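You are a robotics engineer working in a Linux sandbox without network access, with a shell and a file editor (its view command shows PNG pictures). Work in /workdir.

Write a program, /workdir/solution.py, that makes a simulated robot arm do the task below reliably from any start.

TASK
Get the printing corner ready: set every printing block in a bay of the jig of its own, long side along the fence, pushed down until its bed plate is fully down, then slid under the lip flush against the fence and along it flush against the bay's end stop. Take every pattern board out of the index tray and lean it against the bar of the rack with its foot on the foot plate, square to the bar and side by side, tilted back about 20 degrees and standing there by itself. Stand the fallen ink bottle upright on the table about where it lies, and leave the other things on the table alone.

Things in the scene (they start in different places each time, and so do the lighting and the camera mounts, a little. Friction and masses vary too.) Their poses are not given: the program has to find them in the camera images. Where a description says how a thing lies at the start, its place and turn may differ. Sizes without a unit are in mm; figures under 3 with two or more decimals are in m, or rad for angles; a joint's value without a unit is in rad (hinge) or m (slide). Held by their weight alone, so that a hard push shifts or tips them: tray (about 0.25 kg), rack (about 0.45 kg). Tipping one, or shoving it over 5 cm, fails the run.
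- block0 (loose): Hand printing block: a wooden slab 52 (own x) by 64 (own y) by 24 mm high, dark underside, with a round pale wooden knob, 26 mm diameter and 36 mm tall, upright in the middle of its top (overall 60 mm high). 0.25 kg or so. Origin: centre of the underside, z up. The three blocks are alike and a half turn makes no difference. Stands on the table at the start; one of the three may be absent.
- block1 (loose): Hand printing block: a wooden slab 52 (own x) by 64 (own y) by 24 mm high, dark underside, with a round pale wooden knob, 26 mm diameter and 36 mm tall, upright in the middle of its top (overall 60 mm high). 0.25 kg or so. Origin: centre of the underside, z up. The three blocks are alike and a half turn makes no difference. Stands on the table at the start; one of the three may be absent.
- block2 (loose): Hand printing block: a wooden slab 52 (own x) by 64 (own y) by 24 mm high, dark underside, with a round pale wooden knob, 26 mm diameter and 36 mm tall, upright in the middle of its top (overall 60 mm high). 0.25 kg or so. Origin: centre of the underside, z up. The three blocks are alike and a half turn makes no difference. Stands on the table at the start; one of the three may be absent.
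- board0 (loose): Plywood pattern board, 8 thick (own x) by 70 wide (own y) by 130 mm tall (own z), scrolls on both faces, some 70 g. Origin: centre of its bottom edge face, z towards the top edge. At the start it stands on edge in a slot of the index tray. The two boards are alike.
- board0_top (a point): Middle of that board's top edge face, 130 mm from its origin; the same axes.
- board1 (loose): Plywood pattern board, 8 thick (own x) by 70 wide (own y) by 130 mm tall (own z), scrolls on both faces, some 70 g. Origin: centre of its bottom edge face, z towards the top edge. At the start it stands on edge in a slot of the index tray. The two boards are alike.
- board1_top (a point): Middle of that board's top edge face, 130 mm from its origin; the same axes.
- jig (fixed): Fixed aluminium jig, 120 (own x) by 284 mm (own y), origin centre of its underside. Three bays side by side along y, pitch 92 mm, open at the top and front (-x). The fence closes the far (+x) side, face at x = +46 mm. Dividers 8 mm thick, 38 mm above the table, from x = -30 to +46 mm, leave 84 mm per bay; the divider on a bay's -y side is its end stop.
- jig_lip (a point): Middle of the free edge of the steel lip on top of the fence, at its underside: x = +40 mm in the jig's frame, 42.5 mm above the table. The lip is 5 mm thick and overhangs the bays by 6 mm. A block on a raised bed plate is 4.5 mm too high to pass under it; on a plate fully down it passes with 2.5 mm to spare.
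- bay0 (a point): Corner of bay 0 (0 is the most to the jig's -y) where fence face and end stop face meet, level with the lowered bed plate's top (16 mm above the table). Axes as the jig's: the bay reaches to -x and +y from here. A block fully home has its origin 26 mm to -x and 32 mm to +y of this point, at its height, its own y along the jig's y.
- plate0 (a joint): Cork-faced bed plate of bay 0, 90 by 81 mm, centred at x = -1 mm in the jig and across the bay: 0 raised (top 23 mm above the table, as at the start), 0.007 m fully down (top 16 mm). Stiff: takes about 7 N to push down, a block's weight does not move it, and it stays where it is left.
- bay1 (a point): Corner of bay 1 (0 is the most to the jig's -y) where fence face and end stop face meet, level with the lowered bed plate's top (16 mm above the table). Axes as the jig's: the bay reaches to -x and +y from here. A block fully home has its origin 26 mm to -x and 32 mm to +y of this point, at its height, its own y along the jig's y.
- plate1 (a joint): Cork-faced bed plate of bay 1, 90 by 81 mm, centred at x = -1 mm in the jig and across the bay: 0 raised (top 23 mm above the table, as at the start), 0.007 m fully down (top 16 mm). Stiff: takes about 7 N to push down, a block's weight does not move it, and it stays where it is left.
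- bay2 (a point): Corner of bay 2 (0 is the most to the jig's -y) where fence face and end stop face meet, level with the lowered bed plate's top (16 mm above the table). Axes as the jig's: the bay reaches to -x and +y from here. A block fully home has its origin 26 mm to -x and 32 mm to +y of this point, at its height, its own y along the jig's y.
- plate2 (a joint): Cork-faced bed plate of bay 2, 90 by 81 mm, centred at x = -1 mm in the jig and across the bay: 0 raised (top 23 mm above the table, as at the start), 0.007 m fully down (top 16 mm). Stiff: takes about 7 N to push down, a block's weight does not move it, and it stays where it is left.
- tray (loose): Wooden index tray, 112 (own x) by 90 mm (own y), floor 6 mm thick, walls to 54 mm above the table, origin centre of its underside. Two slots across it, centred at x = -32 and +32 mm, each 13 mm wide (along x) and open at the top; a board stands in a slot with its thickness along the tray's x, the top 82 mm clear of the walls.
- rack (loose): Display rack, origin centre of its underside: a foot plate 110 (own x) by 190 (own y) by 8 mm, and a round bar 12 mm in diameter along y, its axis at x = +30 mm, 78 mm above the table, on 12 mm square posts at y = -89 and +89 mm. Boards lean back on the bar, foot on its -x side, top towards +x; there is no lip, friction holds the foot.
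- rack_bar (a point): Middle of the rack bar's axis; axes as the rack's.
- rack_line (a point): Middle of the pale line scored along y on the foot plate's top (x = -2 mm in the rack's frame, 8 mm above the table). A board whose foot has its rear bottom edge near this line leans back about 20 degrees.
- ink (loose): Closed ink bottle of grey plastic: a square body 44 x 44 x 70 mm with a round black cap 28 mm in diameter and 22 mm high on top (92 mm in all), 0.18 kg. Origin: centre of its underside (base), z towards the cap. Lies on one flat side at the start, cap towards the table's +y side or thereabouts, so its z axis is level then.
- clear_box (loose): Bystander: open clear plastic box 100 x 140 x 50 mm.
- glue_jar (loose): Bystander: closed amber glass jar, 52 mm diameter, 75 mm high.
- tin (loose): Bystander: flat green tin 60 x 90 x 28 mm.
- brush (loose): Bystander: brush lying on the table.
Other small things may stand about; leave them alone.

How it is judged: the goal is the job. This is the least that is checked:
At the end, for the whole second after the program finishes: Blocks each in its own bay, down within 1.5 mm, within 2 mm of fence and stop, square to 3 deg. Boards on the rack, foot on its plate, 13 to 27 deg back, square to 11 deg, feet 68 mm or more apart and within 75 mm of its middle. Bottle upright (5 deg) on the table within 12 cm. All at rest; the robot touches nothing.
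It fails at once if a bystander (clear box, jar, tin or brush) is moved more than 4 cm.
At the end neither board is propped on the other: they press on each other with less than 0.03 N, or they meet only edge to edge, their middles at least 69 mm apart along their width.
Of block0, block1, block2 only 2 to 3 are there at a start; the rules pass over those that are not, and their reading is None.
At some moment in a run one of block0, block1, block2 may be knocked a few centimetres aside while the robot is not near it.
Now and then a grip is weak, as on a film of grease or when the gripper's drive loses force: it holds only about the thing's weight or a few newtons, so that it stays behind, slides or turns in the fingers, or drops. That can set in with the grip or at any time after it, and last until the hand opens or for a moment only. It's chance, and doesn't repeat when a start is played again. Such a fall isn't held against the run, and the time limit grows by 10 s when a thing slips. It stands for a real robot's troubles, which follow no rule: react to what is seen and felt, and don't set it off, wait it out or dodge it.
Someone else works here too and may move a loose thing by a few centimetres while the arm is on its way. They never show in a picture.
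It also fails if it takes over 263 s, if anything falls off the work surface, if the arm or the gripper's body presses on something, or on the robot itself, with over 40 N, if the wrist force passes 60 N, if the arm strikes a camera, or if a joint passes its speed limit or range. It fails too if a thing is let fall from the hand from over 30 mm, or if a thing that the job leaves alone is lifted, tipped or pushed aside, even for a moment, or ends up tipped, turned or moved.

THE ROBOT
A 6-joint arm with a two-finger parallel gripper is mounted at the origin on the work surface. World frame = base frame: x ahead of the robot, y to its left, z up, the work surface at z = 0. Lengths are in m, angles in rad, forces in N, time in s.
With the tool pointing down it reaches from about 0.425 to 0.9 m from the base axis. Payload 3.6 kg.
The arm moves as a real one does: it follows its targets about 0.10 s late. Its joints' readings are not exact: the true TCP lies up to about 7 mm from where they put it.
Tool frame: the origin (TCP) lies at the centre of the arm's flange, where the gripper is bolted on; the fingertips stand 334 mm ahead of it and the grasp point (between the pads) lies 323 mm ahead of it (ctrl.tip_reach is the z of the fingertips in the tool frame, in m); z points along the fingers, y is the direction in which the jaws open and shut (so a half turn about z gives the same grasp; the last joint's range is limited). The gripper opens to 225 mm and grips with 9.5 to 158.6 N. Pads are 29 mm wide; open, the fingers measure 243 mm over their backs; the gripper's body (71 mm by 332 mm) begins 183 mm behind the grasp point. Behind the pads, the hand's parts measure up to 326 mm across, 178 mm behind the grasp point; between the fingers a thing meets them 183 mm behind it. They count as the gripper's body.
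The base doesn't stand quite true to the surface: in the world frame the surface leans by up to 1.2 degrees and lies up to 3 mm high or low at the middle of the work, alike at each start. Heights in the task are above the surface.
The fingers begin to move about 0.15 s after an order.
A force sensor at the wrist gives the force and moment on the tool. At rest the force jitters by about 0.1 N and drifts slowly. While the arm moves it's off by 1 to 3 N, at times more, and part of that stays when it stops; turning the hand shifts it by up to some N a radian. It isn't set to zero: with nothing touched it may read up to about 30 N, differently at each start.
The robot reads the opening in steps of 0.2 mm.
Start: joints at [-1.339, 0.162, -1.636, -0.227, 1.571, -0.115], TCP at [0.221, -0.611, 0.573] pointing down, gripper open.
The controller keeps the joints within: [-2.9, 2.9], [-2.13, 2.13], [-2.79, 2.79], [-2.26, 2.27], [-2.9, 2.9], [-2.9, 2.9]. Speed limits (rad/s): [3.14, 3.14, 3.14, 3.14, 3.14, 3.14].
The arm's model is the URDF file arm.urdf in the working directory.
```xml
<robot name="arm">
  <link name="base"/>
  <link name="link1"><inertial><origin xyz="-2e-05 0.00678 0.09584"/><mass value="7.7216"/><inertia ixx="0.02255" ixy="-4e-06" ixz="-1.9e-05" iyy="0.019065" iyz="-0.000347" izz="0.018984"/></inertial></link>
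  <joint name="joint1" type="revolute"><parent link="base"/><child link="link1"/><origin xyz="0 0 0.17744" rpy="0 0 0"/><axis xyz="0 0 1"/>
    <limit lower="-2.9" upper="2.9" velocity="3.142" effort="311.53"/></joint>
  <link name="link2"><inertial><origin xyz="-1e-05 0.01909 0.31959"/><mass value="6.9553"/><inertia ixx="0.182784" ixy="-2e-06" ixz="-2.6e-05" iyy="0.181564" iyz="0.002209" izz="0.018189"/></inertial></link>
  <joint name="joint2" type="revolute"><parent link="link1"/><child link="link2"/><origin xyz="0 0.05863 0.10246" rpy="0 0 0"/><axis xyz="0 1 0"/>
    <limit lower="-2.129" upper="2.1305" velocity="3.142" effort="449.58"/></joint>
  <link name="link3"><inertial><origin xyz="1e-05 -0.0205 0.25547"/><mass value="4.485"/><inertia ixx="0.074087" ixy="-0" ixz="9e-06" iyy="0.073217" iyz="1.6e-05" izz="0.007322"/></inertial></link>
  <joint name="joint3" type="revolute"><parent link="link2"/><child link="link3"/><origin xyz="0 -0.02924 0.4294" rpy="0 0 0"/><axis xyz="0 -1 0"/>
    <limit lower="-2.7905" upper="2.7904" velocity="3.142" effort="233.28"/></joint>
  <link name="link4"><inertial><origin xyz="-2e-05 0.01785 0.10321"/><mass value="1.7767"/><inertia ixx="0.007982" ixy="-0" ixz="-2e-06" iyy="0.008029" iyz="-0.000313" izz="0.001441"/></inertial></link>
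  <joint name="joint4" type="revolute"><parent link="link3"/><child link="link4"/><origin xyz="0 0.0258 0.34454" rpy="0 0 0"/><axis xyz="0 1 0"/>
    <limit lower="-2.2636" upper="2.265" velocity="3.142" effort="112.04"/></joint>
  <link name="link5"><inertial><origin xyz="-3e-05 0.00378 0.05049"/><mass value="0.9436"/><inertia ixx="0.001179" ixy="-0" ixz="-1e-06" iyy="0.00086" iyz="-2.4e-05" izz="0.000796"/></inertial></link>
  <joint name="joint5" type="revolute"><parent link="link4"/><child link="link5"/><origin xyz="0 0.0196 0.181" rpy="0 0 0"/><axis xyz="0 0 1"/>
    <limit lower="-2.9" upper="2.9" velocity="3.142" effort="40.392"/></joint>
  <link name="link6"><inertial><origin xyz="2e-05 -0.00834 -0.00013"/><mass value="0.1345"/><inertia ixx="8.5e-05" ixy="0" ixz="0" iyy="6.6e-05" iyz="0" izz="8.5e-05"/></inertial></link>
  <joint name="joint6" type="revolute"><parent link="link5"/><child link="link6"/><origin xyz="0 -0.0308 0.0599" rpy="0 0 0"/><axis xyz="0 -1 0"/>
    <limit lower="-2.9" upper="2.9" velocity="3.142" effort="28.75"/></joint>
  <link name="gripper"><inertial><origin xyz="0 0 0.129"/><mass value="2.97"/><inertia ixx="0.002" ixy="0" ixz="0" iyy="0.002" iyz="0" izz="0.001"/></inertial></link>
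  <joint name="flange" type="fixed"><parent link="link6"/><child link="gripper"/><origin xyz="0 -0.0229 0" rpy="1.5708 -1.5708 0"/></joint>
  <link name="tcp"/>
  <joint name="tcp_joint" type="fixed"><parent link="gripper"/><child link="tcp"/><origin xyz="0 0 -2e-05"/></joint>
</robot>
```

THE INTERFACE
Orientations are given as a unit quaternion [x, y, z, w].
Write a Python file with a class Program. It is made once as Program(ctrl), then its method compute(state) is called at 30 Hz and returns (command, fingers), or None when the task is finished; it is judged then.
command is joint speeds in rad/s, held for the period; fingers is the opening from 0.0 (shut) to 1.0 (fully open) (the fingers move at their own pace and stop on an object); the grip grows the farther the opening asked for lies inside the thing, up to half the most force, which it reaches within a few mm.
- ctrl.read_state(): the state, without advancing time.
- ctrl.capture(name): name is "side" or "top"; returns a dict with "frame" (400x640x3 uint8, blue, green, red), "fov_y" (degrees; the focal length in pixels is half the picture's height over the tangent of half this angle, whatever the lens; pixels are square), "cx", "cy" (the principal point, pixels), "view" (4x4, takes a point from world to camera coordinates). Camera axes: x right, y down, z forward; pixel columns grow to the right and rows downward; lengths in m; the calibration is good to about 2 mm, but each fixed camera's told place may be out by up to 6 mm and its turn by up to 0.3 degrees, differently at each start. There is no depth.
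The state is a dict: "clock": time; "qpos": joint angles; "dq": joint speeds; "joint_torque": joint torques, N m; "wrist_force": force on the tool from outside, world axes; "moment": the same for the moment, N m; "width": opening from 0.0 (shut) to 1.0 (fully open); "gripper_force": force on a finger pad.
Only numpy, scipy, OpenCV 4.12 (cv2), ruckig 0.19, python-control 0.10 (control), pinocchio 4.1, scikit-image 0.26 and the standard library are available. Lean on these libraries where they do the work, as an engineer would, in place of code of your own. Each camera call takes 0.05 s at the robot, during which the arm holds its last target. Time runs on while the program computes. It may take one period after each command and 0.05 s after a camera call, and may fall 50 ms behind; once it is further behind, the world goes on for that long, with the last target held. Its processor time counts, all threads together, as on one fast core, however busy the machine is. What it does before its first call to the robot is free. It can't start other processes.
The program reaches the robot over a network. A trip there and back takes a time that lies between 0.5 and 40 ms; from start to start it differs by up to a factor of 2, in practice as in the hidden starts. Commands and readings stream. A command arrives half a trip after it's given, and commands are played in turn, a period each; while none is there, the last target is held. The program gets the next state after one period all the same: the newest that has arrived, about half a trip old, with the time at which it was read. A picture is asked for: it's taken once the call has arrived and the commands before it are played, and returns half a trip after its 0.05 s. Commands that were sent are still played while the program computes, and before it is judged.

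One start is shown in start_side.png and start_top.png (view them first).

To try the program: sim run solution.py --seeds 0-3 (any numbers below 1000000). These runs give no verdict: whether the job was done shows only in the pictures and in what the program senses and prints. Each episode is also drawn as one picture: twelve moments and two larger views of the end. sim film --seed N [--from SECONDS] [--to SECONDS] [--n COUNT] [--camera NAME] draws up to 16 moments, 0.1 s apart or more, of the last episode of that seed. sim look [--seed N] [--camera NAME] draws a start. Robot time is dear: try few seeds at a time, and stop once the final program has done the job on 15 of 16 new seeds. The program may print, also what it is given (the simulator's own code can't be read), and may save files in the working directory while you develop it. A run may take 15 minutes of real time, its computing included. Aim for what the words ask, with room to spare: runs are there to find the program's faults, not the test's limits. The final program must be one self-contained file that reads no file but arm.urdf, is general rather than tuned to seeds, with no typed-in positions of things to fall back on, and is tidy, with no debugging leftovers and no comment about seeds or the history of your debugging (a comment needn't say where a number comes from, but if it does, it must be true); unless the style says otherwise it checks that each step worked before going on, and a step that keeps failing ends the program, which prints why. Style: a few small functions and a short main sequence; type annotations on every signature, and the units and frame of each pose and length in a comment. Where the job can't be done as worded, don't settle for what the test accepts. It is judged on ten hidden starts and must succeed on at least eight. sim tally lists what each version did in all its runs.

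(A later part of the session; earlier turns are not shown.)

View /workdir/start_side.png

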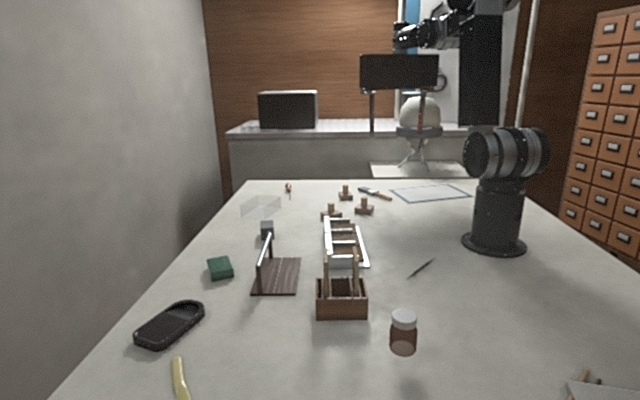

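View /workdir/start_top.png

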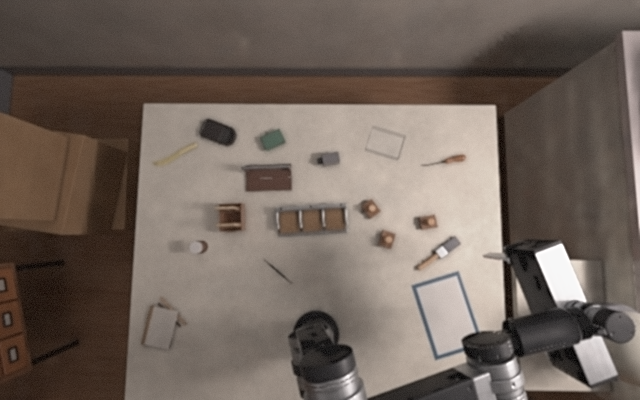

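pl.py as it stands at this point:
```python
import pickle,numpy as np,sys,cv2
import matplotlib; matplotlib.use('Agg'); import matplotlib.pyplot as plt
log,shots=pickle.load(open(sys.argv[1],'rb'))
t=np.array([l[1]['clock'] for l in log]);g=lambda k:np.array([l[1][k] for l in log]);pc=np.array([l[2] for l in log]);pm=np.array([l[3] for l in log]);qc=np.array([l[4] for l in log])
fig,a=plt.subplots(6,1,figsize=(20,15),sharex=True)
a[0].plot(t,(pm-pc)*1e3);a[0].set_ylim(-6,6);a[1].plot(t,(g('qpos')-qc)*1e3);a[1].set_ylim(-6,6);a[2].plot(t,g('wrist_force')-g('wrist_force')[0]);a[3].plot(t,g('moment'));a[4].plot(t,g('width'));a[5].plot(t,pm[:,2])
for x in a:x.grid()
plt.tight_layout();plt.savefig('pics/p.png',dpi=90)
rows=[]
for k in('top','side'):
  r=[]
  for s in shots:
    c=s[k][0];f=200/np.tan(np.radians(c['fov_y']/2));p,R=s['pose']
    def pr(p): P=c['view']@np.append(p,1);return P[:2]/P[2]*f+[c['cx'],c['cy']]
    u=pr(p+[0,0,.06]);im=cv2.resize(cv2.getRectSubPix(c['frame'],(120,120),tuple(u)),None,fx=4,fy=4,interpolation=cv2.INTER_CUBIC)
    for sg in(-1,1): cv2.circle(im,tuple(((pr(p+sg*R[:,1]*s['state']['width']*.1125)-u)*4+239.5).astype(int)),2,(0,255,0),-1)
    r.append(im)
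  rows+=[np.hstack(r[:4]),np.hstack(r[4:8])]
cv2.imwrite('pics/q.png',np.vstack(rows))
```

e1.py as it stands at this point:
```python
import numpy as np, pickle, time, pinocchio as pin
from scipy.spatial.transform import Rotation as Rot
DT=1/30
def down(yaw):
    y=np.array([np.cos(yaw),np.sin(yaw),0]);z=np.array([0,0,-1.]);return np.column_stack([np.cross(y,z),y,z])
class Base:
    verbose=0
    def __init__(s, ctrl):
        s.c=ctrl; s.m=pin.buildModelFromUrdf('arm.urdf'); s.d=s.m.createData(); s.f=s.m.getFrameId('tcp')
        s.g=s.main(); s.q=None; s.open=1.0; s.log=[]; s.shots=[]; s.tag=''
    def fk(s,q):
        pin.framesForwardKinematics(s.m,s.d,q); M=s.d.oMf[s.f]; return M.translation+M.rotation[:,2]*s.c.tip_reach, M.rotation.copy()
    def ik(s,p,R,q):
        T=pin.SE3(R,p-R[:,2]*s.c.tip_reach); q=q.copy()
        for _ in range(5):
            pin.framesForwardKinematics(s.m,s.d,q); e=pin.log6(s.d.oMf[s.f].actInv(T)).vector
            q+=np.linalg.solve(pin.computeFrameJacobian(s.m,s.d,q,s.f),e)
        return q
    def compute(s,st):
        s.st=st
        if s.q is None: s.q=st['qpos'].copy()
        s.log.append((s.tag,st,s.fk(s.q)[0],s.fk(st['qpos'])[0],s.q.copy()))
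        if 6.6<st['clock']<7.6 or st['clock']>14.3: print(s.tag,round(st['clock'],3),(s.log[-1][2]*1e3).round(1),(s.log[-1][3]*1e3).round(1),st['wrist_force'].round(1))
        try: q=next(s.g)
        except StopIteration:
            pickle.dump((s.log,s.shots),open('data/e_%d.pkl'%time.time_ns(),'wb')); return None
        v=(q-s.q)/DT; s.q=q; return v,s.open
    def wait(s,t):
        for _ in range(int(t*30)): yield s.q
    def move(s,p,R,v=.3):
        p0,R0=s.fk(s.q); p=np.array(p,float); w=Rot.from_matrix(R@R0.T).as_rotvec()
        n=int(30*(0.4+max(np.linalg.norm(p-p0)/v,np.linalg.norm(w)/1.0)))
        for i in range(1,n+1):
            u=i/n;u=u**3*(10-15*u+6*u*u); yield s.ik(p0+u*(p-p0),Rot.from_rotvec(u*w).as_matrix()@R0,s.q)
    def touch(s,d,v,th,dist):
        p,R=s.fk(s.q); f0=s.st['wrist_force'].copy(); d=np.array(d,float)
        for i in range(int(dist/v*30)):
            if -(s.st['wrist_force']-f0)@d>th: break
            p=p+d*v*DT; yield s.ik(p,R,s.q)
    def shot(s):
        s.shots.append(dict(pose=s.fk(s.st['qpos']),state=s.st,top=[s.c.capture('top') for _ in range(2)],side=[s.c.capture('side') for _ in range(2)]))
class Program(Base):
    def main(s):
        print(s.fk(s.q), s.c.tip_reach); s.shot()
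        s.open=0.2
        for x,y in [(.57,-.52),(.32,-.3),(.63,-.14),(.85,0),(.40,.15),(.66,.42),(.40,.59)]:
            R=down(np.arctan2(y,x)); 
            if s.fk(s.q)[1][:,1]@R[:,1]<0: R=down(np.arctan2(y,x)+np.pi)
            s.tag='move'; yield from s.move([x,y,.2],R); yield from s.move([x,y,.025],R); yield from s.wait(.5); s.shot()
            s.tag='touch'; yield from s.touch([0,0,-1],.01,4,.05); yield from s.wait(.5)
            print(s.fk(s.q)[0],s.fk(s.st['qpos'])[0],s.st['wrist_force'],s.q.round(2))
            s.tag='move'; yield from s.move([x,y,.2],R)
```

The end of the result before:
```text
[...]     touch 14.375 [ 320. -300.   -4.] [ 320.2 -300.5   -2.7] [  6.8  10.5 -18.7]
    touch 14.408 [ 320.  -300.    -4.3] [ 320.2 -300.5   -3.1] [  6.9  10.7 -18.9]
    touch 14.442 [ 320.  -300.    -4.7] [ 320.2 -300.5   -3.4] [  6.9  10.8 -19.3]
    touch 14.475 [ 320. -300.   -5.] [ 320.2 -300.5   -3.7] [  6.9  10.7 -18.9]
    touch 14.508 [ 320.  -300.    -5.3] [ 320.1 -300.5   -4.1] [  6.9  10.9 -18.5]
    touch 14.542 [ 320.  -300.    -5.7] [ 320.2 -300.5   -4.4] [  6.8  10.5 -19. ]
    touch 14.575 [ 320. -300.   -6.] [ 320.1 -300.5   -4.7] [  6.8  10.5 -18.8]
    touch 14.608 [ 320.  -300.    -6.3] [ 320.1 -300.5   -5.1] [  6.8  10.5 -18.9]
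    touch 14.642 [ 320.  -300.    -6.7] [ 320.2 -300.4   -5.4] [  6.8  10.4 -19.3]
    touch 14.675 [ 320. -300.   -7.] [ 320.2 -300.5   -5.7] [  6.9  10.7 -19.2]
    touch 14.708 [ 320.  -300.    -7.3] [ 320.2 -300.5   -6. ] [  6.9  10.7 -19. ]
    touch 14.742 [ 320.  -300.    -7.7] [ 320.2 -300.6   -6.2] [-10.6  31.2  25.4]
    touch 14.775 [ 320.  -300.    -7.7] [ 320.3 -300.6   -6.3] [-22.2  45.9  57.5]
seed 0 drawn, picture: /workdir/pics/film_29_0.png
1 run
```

```bash
cd /workdir; sed -i "s/if 6.6<st\['clock'\]<7.6 or st\['clock'\]>14.3:/if 0:/; s/yield from s.touch(\[0,0,-1\],.01,4,.05)/yield from s.move([x,y,.008 if y>-.2 else -.002],R,.02); yield from s.wait(.4); yield from s.touch([0,0,-1],.0015,2,.05)/" e1.py;  for s in 0 1; do sim run e1.py --seeds $s;  mv data/e_*.pkl data/e1_$s.pkl; done; python pl.py data/e1_0.pkl
```

View /workdir/pics/p.png

View /workdir/pics/q.png

```text
seed 0: ran (100.67 s, 0.1 s of it while the program computed)
  peaks (forces smoothed over 0.04 s; joint_speed as a share of its limit): {'wrist_N': 14.59, 'joint_speed': 0.59}; upsets: ['block1 knocked at 46.3 s']
  printed:
    (array([ 0.22087037, -0.61105737,  0.23806739]), array([[ 3.39927133e-01, -9.40451758e-01, -1.86891667e-04],
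           [-9.40451386e-01, -3.39927166e-01,  8.43925391e-04],
           [-8.57200672e-04, -1.11110611e-04, -9.99999626e-01]])) 0.3341
    [ 0.57    -0.52    -0.00625] [ 0.5705234  -0.52024158 -0.00524601] [ 1.43133033 16.12138804 -6.83977077] [-0.84  0.68 -1.62 -0.74  1.57  1.47]
    [ 0.32   -0.3    -0.0066] [ 0.32018966 -0.30054767 -0.00613121] [  3.04952165  14.65474931 -10.2621137 ] [-0.92  0.16 -2.62 -1.21  1.57  1.4 ]
    [ 0.63    -0.14    -0.00505] [ 0.63049937 -0.14032667 -0.00425111] [-0.32509435 13.65332113 -6.99810023] [-0.33  0.48 -2.03 -0.94  1.57  1.45]
    [ 8.50000000e-01 -1.35256845e-17 -4.10000000e-03] [ 8.50641072e-01  2.10217497e-04 -3.20920597e-03] [  5.35360575  11.45538657 -14.38526057] [-0.09  0.83 -1.32 -0.57  1.57  1.48]
    [ 0.4     0.15   -0.0062] [ 0.4005487   0.15001704 -0.00572064] [ 0.36245277 10.74678599 -9.74320803] [ 0.18  0.14 -2.65 -1.22  1.57  1.39]
    [ 0.66    0.42   -0.0063] [ 0.66051428  0.41997322 -0.00547099] [-0.73222252  8.12546919 -8.28528942] [ 0.47  0.7  -1.58 -0.72  1.57  1.48]
    [ 0.4      0.59    -0.00865] [ 0.40019556  0.59061577 -0.00789068] [  5.21680912  11.91380755 -15.48999139] [ 0.87  0.59 -1.82 -0.84  1.57  1.47]
seed 0 drawn, picture: /workdir/pics/film_30_0.png
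1 run
seed 1: ran (100.81 s, 0.07 s of it while the program computed)
  peaks (forces smoothed over 0.04 s; joint_speed as a share of its limit): {'wrist_N': 14.73, 'joint_speed': 0.59}; upsets: ['block2 knocked at 38.7 s']
  printed:
    (array([ 0.22089074, -0.61104043,  0.23803108]), array([[ 3.39878526e-01, -9.40469326e-01, -1.87763617e-04],
           [-9.40468916e-01, -3.39878555e-01,  8.86180799e-04],
           [-8.97242685e-04, -1.24607978e-04, -9.99999590e-01]])) 0.3341
    [ 0.57    -0.52    -0.00625] [ 0.57048187 -0.52026224 -0.00521681] [-4.98133119 -5.20098001  7.36245291] [-0.84  0.68 -1.62 -0.74  1.57  1.47]
    [ 0.32    -0.3     -0.00665] [ 0.32018725 -0.30059714 -0.00612618] [-3.15965712 -6.03452008  5.98499162] [-0.92  0.16 -2.62 -1.21  1.57  1.4 ]
    [ 0.63   -0.14   -0.0048] [ 0.63042743 -0.14035046 -0.00418211] [  1.41084366 -11.0191837   -4.0095996 ] [-0.33  0.48 -2.03 -0.94  1.57  1.45]
    [ 8.50000000e-01 -2.81458292e-17 -4.20000000e-03] [ 8.50647188e-01  1.81844200e-04 -3.24021869e-03] [  0.6297272  -10.99712611  -0.42892781] [-0.09  0.83 -1.32 -0.57  1.57  1.48]
    [ 0.4     0.15   -0.0062] [ 0.40057059  0.14976802 -0.00574539] [ -3.14687243 -11.74422032   4.09804016] [ 0.18  0.14 -2.65 -1.22  1.57  1.39]
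    [ 0.66    0.42   -0.0063] [ 0.66055353  0.41993341 -0.0054336 ] [ -4.1350585  -13.66631229   5.50767673] [ 0.47  0.7  -1.58 -0.72  1.57  1.48]
    [ 0.4      0.59    -0.00875] [ 0.40023742  0.590617   -0.00795717] [  2.47075019 -10.52519963  -0.74423631] [ 0.87  0.59 -1.82 -0.84  1.57  1.47]
seed 1 drawn, picture: /workdir/pics/film_31_1.png
1 run
```

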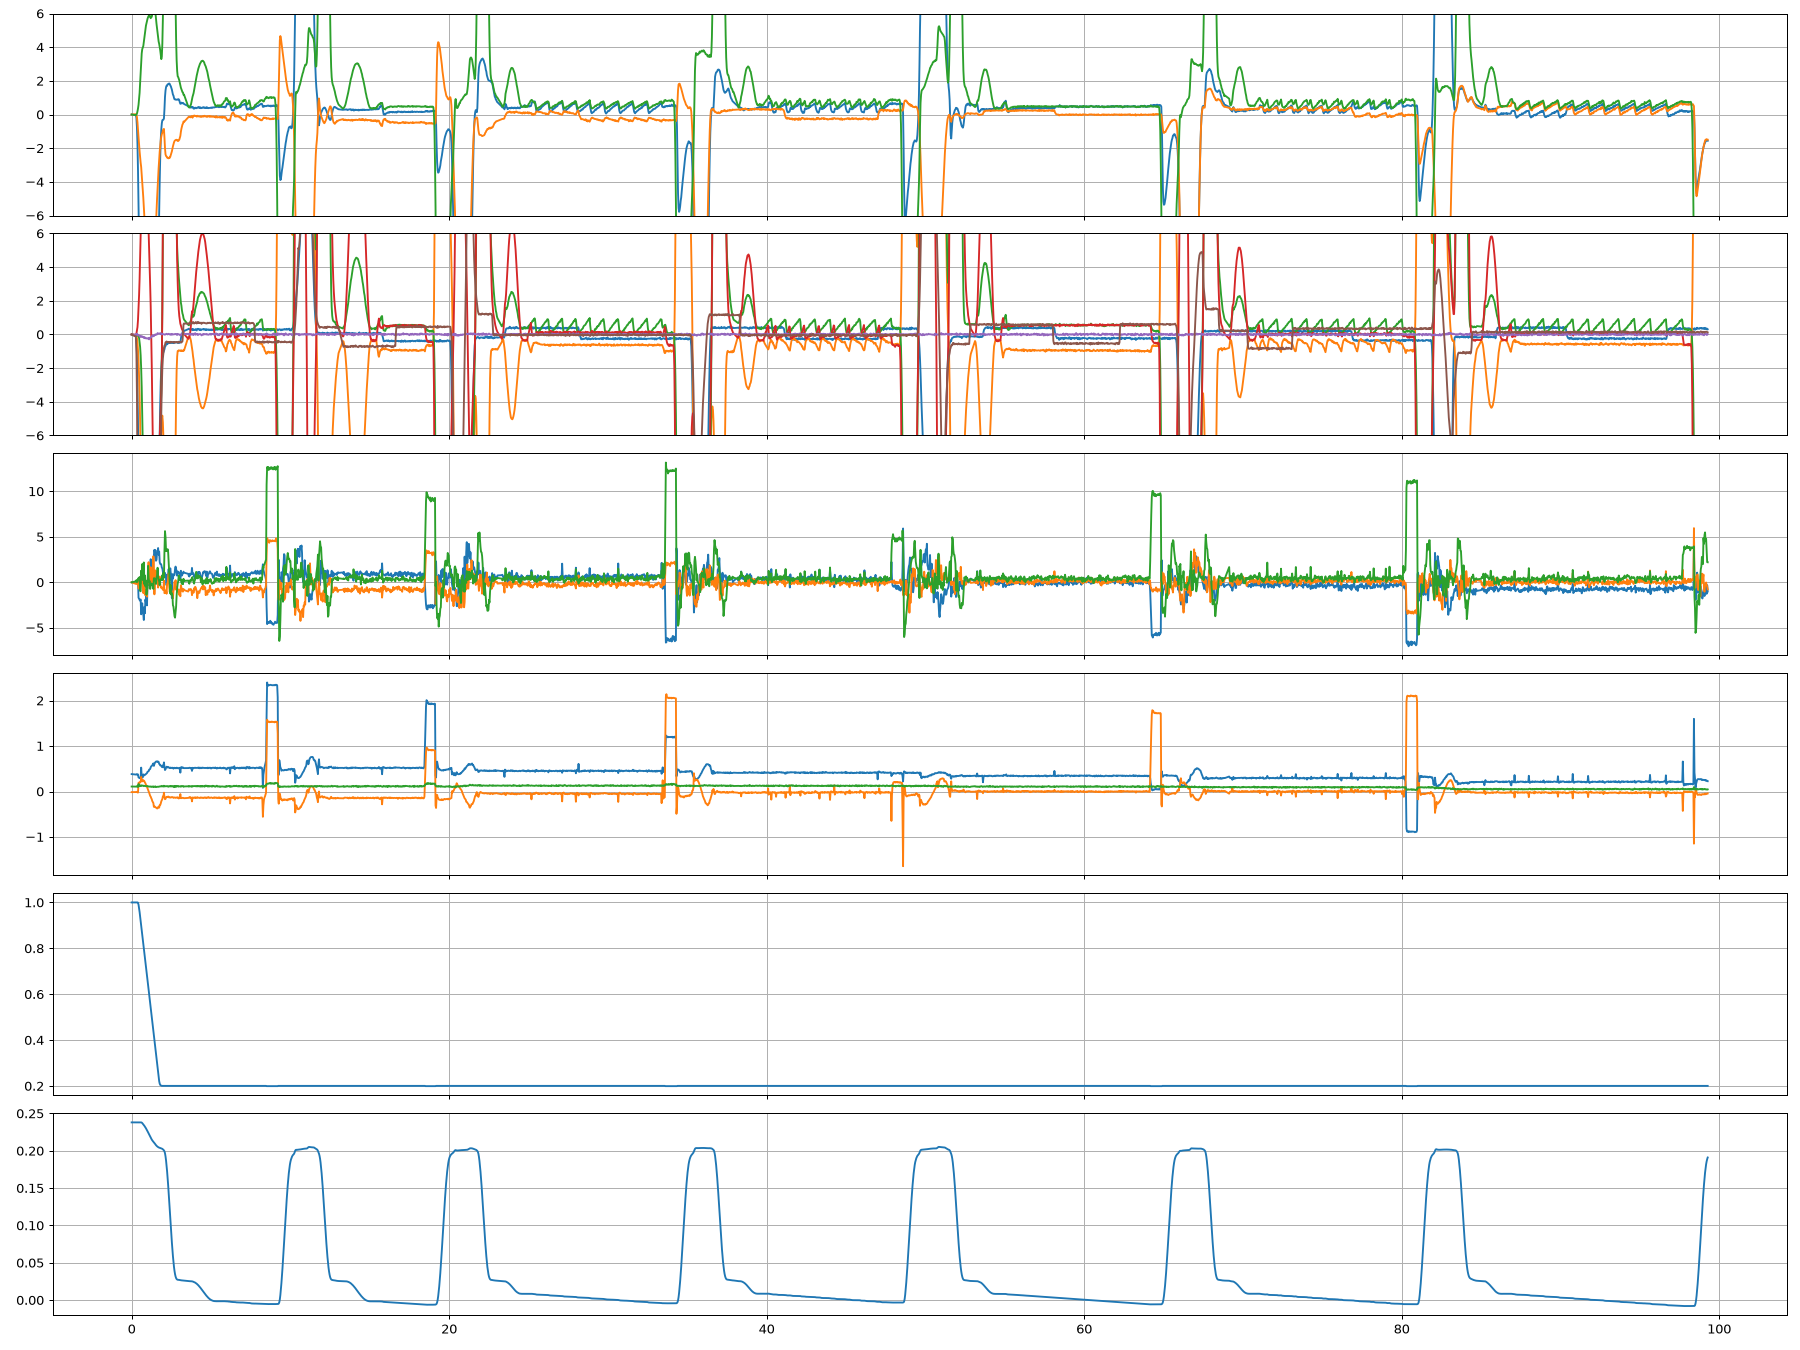

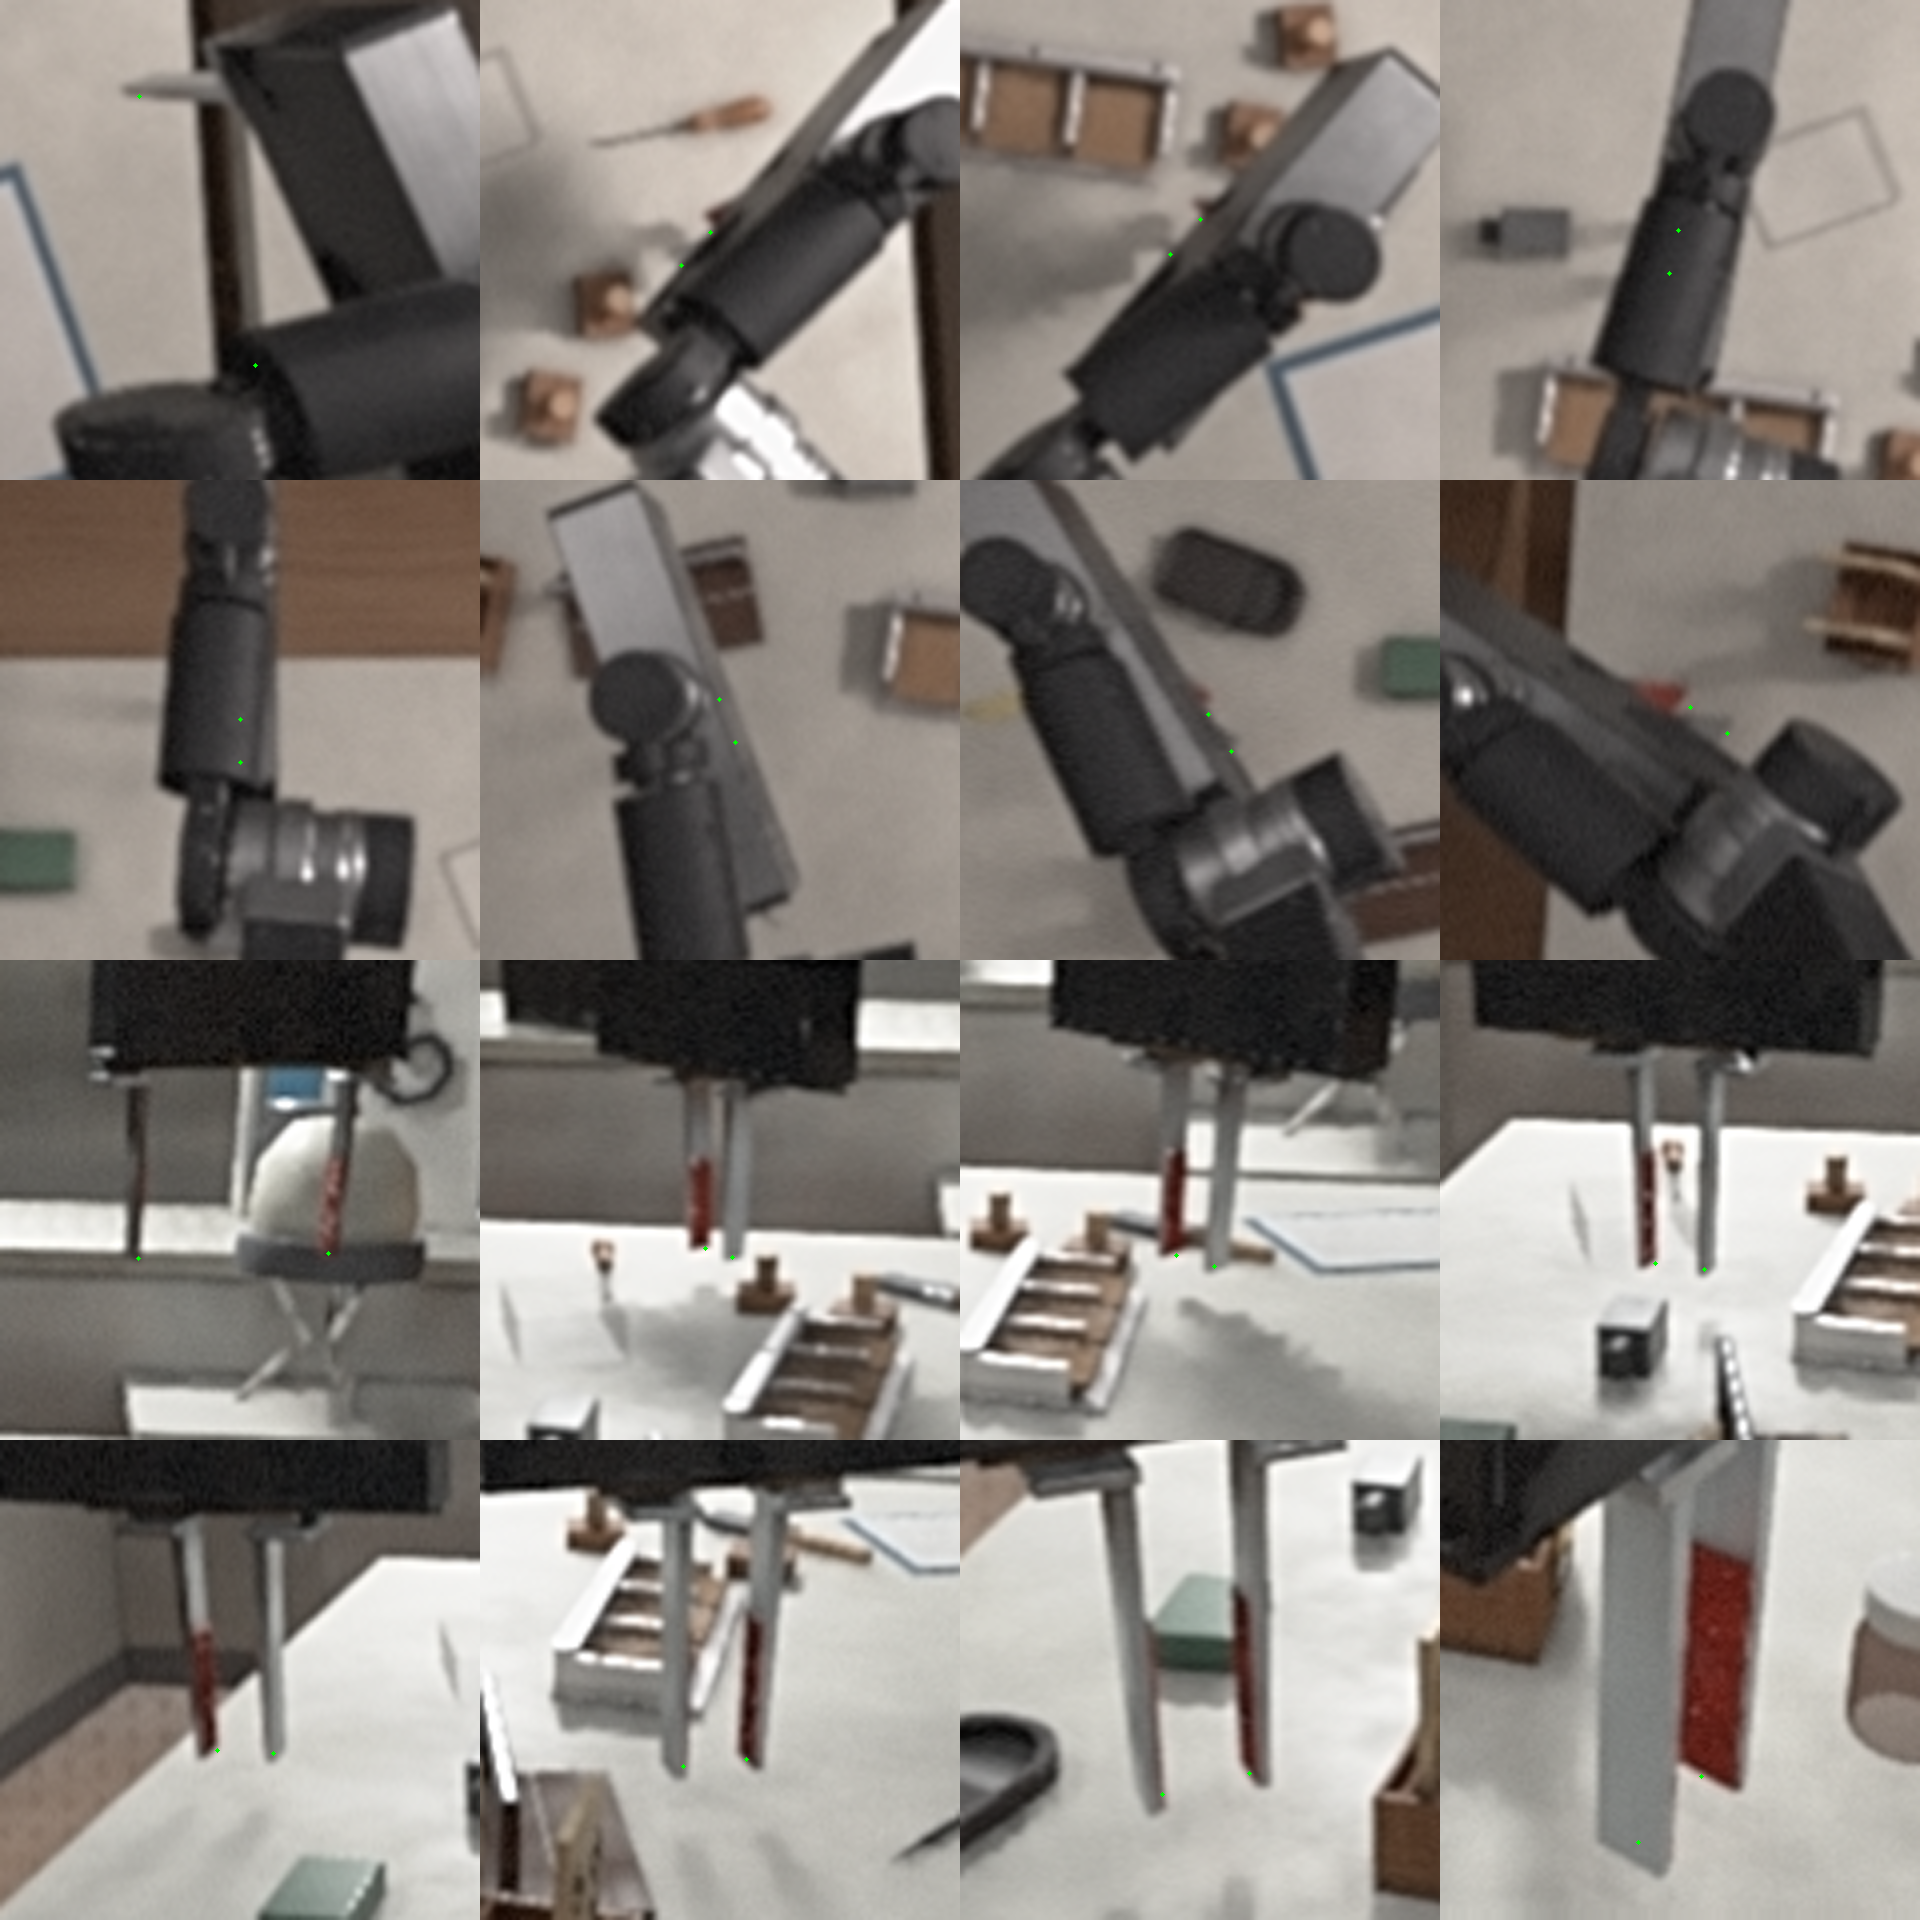

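```bash
cd /workdir; cat exp_base.py - > e2.py <<'E'
def hand(x,y,roll,twist):
    az=np.arctan2(y,x)
    return Rot.from_rotvec(np.radians(roll)*np.array([np.cos(az),np.sin(az),0])).as_matrix()@down(az+np.pi+np.radians(twist))
class Program(Base):
    def main(s):
        s.open=0.5
        for x,y,z,r,t in [(.42,-.38,.2,30,-45),(.65,-.28,.2,35,-45),(.65,-.28,.2,35,45),(.5,-.05,.2,40,45),(.75,0,.2,40,45),(.75,0,.2,40,-45),(.68,.25,.21,-35,-45),(.68,.25,.21,-35,45),(.42,.4,.21,-30,45),(.42,.4,.21,-30,-45),(.5,.3,.2,0,20),(.5,.3,.2,50,-45)]:
            yield from s.move([x,y,z],hand(x,y,r,t)); yield from s.wait(.5); s.shot(); print(s.q.round(2))
E
for s in 0 5 6; do sim run e2.py --seeds $s;  mv data/e_*.pkl data/e2_$s.pkl; done
sed -i 's/rows+=.*/rows+=[np.hstack(r[:6]),np.hstack(r[6:12])]/; s/(120,120)/(80,80)/; s/239.5/159.5/; s/p+\[0,0,.06\]/p-R[:,2]*.04/' pl.py; python pl.py data/e2_5.pkl
```

View /workdir/pics/q.png

```text
seed 0: ran (30.52 s, 0.05 s of it while the program computed)
  peaks (forces smoothed over 0.04 s; joint_speed as a share of its limit): {'wrist_N': 4.3, 'joint_speed': 0.62}
  printed:
    [-1.19  0.08 -1.82 -0.09  2.04  1.84]
    [-0.81  0.42 -1.42  0.    2.13  1.87]
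    [-0.81  0.42 -1.42  0.    2.13  0.3 ]
    [-0.69  0.03 -1.87  0.12  2.13  0.06]
    [-0.42  0.54 -1.24  0.11  2.2   0.26]
    [-0.42  0.54 -1.24  0.11  2.2   1.83]
    [ 0.55  0.45 -1.43 -0.17  0.97  2.6 ]
    [ 0.55  0.45 -1.43 -0.17  0.97  1.03]
    [ 0.96  0.12 -1.85 -0.28  1.06  1.02]
    [ 0.96  0.12 -1.85 -0.28  1.06  2.59]
    [ 0.41  0.03 -1.9  -0.36  1.57  1.09]
    [-0.05  0.29 -1.61  0.26  2.26  1.56]
seed 0 drawn, picture: /workdir/pics/film_32_0.png
1 run
seed 5: ran (30.57 s, 0.05 s of it while the program computed)
  peaks (forces smoothed over 0.04 s; joint_speed as a share of its limit): {'wrist_N': 4.3, 'joint_speed': 0.62}
  printed:
    [-1.19  0.08 -1.82 -0.09  2.04  1.84]
    [-0.81  0.42 -1.42  0.    2.13  1.87]
    [-0.81  0.42 -1.42  0.    2.13  0.3 ]
    [-0.69  0.03 -1.87  0.12  2.13  0.06]
    [-0.42  0.54 -1.24  0.11  2.2   0.26]
    [-0.42  0.54 -1.24  0.11  2.2   1.83]
    [ 0.55  0.45 -1.43 -0.17  0.97  2.6 ]
    [ 0.55  0.45 -1.43 -0.17  0.97  1.03]
    [ 0.96  0.12 -1.85 -0.28  1.06  1.02]
    [ 0.96  0.12 -1.85 -0.28  1.06  2.59]
    [ 0.41  0.03 -1.9  -0.36  1.57  1.09]
    [-0.05  0.29 -1.61  0.26  2.26  1.56]
seed 5 drawn, picture: /workdir/pics/film_33_5.png
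1 run
seed 6: ran (30.54 s)
  peaks (forces smoothed over 0.04 s; joint_speed as a share of its limit): {'wrist_N': 4.31, 'joint_speed': 0.62}; upsets: ['block0 knocked at 19.1 s']
  printed:
    [-1.19  0.08 -1.82 -0.09  2.04  1.84]
    [-0.81  0.42 -1.42  0.    2.13  1.87]
    [-0.81  0.42 -1.42  0.    2.13  0.3 ]
    [-0.69  0.03 -1.87  0.12  2.13  0.06]
    [-0.42  0.54 -1.24  0.11  2.2   0.26]
    [-0.42  0.54 -1.24  0.11  2.2   1.83]
    [ 0.55  0.45 -1.43 -0.17  0.97  2.6 ]
    [ 0.55  0.45 -1.43 -0.17  0.97  1.03]
    [ 0.96  0.12 -1.85 -0.28  1.06  1.02]
    [ 0.96  0.12 -1.85 -0.28  1.06  2.59]
    [ 0.41  0.03 -1.9  -0.36  1.57  1.09]
    [-0.05  0.29 -1.61  0.26  2.26  1.56]
seed 6 drawn, picture: /workdir/pics/film_34_6.png
1 run
```

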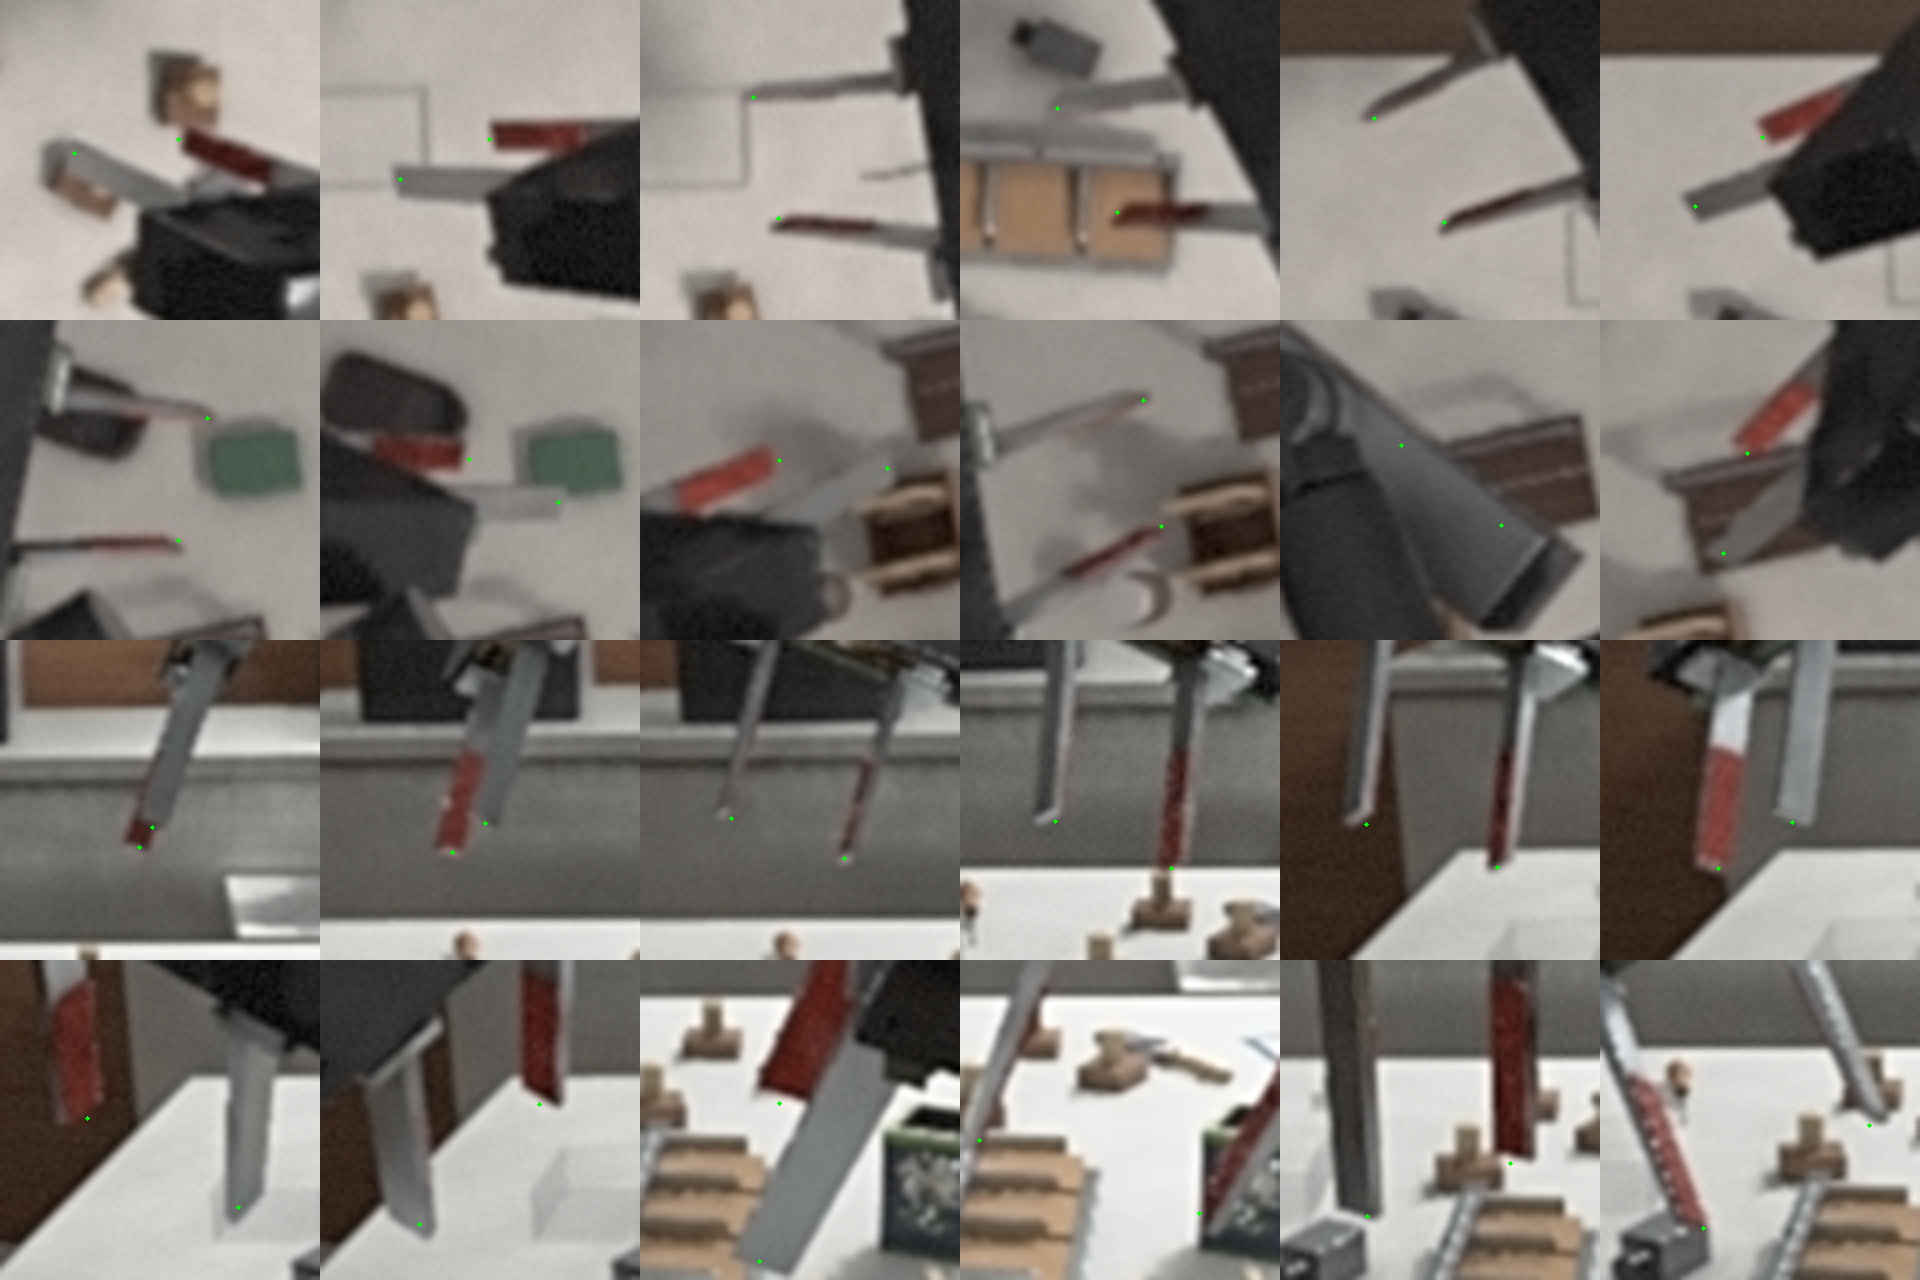

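```bash
cd /workdir; cat > cal.py <<'E'
import pickle,numpy as np,cv2,pinocchio as pin
from scipy.optimize import least_squares
from scipy.spatial.transform import Rotation as Rot
np.set_printoptions(precision=2,suppress=True,linewidth=170)
m=pin.buildModelFromUrdf('arm.urdf');d=m.createData();F=m.getFrameId('tcp')
def fk(q):
    pin.framesForwardKinematics(m,d,q);M=d.oMf[F];return M.translation+M.rotation[:,2]*.3341,M.rotation.copy()
def pr(c,p,x=np.zeros(6)):
    P=Rot.from_rotvec(x[3:]).apply(p@c['view'][:3,:3].T+c['view'][:3,3]+x[:3]);return P[...,:2]/P[...,2:]*200/np.tan(np.radians(c['fov_y']/2))+[c['cx'],c['cy']]
obs=[]
for si,s in enumerate((0,5,6)):
  log,shots=pickle.load(open(f'data/e2_{s}.pkl','rb'))
  for ki,(k,use) in enumerate((('top',[0,1,2,3,4,6,8,9]),('side',[2,3,4,5,6,7,9,10,11]))):
    for i in use:
      sh=shots[i];c=sh[k][0];im=np.mean([x['frame'] for x in sh[k]],0);p,R=sh['pose'];eye=np.linalg.inv(c['view'])[:3,3]
      w=sh['state']['width']*.1125; sg=-np.sign((eye-p)@R[:,1]); u=pr(c,p+R@[0,sg*w,-.042])
      red=im@[1.2,-2.2,1]; red=cv2.GaussianBlur(red,(0,0),.7)
      poly=pr(c,p+np.array([[a,sg*w,b] for a,b in((-.0145,0),(.0145,0),(.0145,-.085),(-.0145,-.085))])@R.T)
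      M=np.zeros((400,640),np.uint8);cv2.fillConvexPoly(M,poly.round().astype(np.int32),1);M=cv2.dilate(M,np.ones((13,13)))
      red=red*M;pk=np.sort(red.ravel())[-int(cv2.contourArea(poly.astype('f'))/2)];W=np.clip(red/pk,.3,.7)-.3
      mo=cv2.moments(W);z=np.array([mo['m10'],mo['m01']])/mo['m00']
      obs.append((si,ki,i,c,sh['state']['qpos'],sg,w,z,pk,mo['m00']/.4/cv2.contourArea(poly.astype('f'))))
log,_=pickle.load(open('data/e1_0.pkl','rb'))
tq=[a[1]['qpos'] for a,b in zip(log,log[1:]) if a[0]=='touch' and b[0]=='move']
P=np.array([fk(q)[0] for q in tq]);A=np.c_[np.ones(7),P[:,:2]];co=np.linalg.lstsq(A,P[:,2])[0];print('plane',co*1e3,(A@co-P[:,2])*1e3)
for js in (1e-6,.005):
  def res(x,full=False):
    r=[]
    for si,ki,i,c,q,sg,w,z,*_ in obs:
        p,R=fk(q+x[2:8]);r.append(pr(c,p+R@[0,sg*(w+x[1]),-.042+x[0]],x[11+(si*2+ki)*6:][:6])-z)
    if full:return r
    P=np.array([fk(q+x[2:8])[0] for q in tq])
    return np.r_[np.ravel(r)/.25,x[2:8]/js,x[11:]/np.tile([.0035]*3+[.003]*3,6),(P[:,2]-A@x[8:11])/(.0001 if js>1e-4 else 1)]
  o=least_squares(res,np.zeros(47),x_scale=.003,loss='soft_l1');x=o.x;print(x[:11]*1e3);print(x[11:].reshape(-1,6)*1e3);r=np.array(res(x,1));print('rms',r.std(0))
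  print('sd',np.sqrt(np.diag(np.linalg.inv(o.jac.T@o.jac)))[:11]*1e3)
  n=len(obs)//3
  for j in range(n):print(obs[j][1:3],r[j],r[j+n],r[j+2*n],np.array([obs[j+a*n][-2:] for a in range(3)]).ravel())
E
python cal.py
```

```text
plane [-8.83  6.32 -1.58] [ 0.84 -0.2  -0.37 -0.25 -0.82  0.15  0.65]
[-12.16   2.66   0.    -0.     0.    -0.    -0.    -0.    -8.83   6.32  -1.58]
[[-0.2  -3.06 -7.07  3.72 -0.07  0.12]
 [ 1.84 -1.47 -0.78 -2.81 -3.21 -6.95]
 [-0.64  0.18 -2.74  0.87 -0.11 -0.01]
 [ 4.98 -4.14  0.9  -3.14 -6.76  1.05]
 [ 2.09 -0.26 -6.96  0.8   0.18 -7.51]
 [ 5.68 -2.   -4.29  0.68 -6.12  6.42]]
rms [0.43 0.43]
sd [   0.66    0.26    0.      0.      0.      0.      0.      0.   1263.67 2199.31 1041.83]
(0, 0) [-0.08 -0.08] [-0.01  0.  ] [0.19 0.1 ] [27.96  1.2  26.02  1.3  19.39  1.52]
(0, 1) [0.08 0.07] [-0.94  0.02] [0.08 0.13] [26.88  1.19 33.04  1.25 20.54  1.49]
(0, 2) [-0.06 -0.22] [ 0.23 -0.08] [-1.09 -0.19] [23.62  2.   13.58  2.   23.89  2.5 ]
(0, 3) [0.38 0.5 ] [1.22 0.1 ] [0.15 0.04] [30.7   1.78 20.85  1.48 27.85  1.8 ]
(0, 4) [-0.69  0.27] [-0.93  0.16] [-1.19  0.41] [14.61  2.1  10.81  2.1  18.1   2.99]
(0, 6) [ 0.02 -0.27] [ 0.08 -0.29] [-0.1  -0.37] [27.15  2.2  17.99  2.04 28.63  2.64]
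(0, 8) [ 0.72 -0.22] [ 0.68 -0.23] [ 0.45 -0.35] [53.62  1.26 51.04  1.3  44.28  1.38]
(0, 9) [-0.25  0.22] [-0.55  0.27] [-0.03  0.12] [26.99  1.81 20.53  1.86 31.33  2.14]
(1, 2) [-0.14  0.39] [-0.11  0.21] [0.19 0.04] [12.8   2.8  10.07  2.71 10.79  3.47]
(1, 3) [ 0.17 -0.79] [ 0.16 -0.9 ] [ 0.02 -0.09] [25.33  1.42 23.86  1.35 23.18  1.5 ]
(1, 4) [0.08 0.01] [ 0.22 -0.07] [0.2  0.18] [22.4   1.53 19.85  1.42 17.64  1.63]
(1, 5) [ 0.04 -0.1 ] [ 0.18 -0.1 ] [-0.14 -0.16] [33.72  1.22 46.26  1.28 25.13  1.2 ]
(1, 6) [-0.37 -0.07] [-0.54  0.26] [-0.04  0.71] [34.73  1.25 39.92  1.46 24.71  1.29]
(1, 7) [0.13 1.07] [0.37 1.33] [0.18 0.99] [34.64  1.14 31.9   1.13 26.02  1.21]
(1, 9) [-0.27  0.27] [0.07 0.15] [-0.    0.04] [27.84  1.42 24.46  1.45 23.34  1.51]
(1, 10) [ 0.38 -0.04] [-0.2  -0.17] [-0.09 -0.6 ] [33.37  1.11 32.12  1.11 24.17  1.1 ]
(1, 11) [-0.01 -0.75] [-0.33 -0.52] [-0.25 -0.83] [28.48  1.52 36.29  1.47 17.68  1.52]
[-12.29   2.63   4.9   -7.88  -4.7   -5.91  -3.13 -14.68  -6.77  10.73  -1.11]
[[ 0.37 -3.46 -3.49  2.59  0.78  4.27]
 [-0.98  2.37  2.85 -1.76 -0.01 -7.46]
 [ 0.1   0.21  0.47  0.21  0.64  4.13]
 [ 1.8   0.15  4.47 -1.71 -3.17  0.35]
 [ 2.98 -0.02 -3.73  0.27  0.84 -3.25]
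 [ 2.45  2.43 -0.75  2.34 -2.56  6.08]]
rms [0.4  0.29]
sd [1.12 0.24 1.72 1.54 3.89 5.18 1.23 6.24 0.79 0.43 0.12]
(0, 0) [-0.2  -0.07] [-0.05  0.01] [0.12 0.13] [27.96  1.2  26.02  1.3  19.39  1.52]
(0, 1) [ 0.   -0.04] [-0.93 -0.11] [0.07 0.02] [26.88  1.19 33.04  1.25 20.54  1.49]
(0, 2) [ 0.09 -0.14] [ 0.44 -0.02] [-0.89 -0.11] [23.62  2.   13.58  2.   23.89  2.5 ]
(0, 3) [0.5  0.56] [1.37 0.16] [0.3  0.09] [30.7   1.78 20.85  1.48 27.85  1.8 ]
(0, 4) [-0.57  0.21] [-0.77  0.06] [-1.04  0.32] [14.61  2.1  10.81  2.1  18.1   2.99]
(0, 6) [-0.02 -0.31] [ 0.05 -0.36] [-0.15 -0.43] [27.15  2.2  17.99  2.04 28.63  2.64]
(0, 8) [ 0.51 -0.05] [ 0.48 -0.05] [ 0.23 -0.18] [53.62  1.26 51.04  1.3  44.28  1.38]
(0, 9) [-0.18  0.14] [-0.47  0.21] [0.02 0.05] [26.99  1.81 20.53  1.86 31.33  2.14]
(1, 2) [-0.14  0.4 ] [-0.08  0.2 ] [ 0.24 -0.05] [12.8   2.8  10.07  2.71 10.79  3.47]
(1, 3) [ 0.16 -0.23] [ 0.19 -0.37] [0.03 0.4 ] [25.33  1.42 23.86  1.35 23.18  1.5 ]
(1, 4) [0.05 0.14] [0.21 0.05] [0.19 0.22] [22.4   1.53 19.85  1.42 17.64  1.63]
(1, 5) [-0.08 -0.29] [ 0.07 -0.27] [-0.22 -0.43] [33.72  1.22 46.26  1.28 25.13  1.2 ]
(1, 6) [-0.42 -0.4 ] [-0.64 -0.01] [-0.09  0.37] [34.73  1.25 39.92  1.46 24.71  1.29]
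(1, 7) [0.03 0.62] [0.22 0.92] [0.08 0.53] [34.64  1.14 31.9   1.13 26.02  1.21]
(1, 9) [-0.13  0.07] [ 0.13 -0.01] [ 0.07 -0.1 ] [27.84  1.42 24.46  1.45 23.34  1.51]
(1, 10) [0.28 0.13] [-0.33  0.02] [-0.22 -0.43] [33.37  1.11 32.12  1.11 24.17  1.1 ]
(1, 11) [ 0.21 -0.34] [-0.14 -0.1 ] [-0.05 -0.41] [28.48  1.52 36.29  1.47 17.68  1.52]
```

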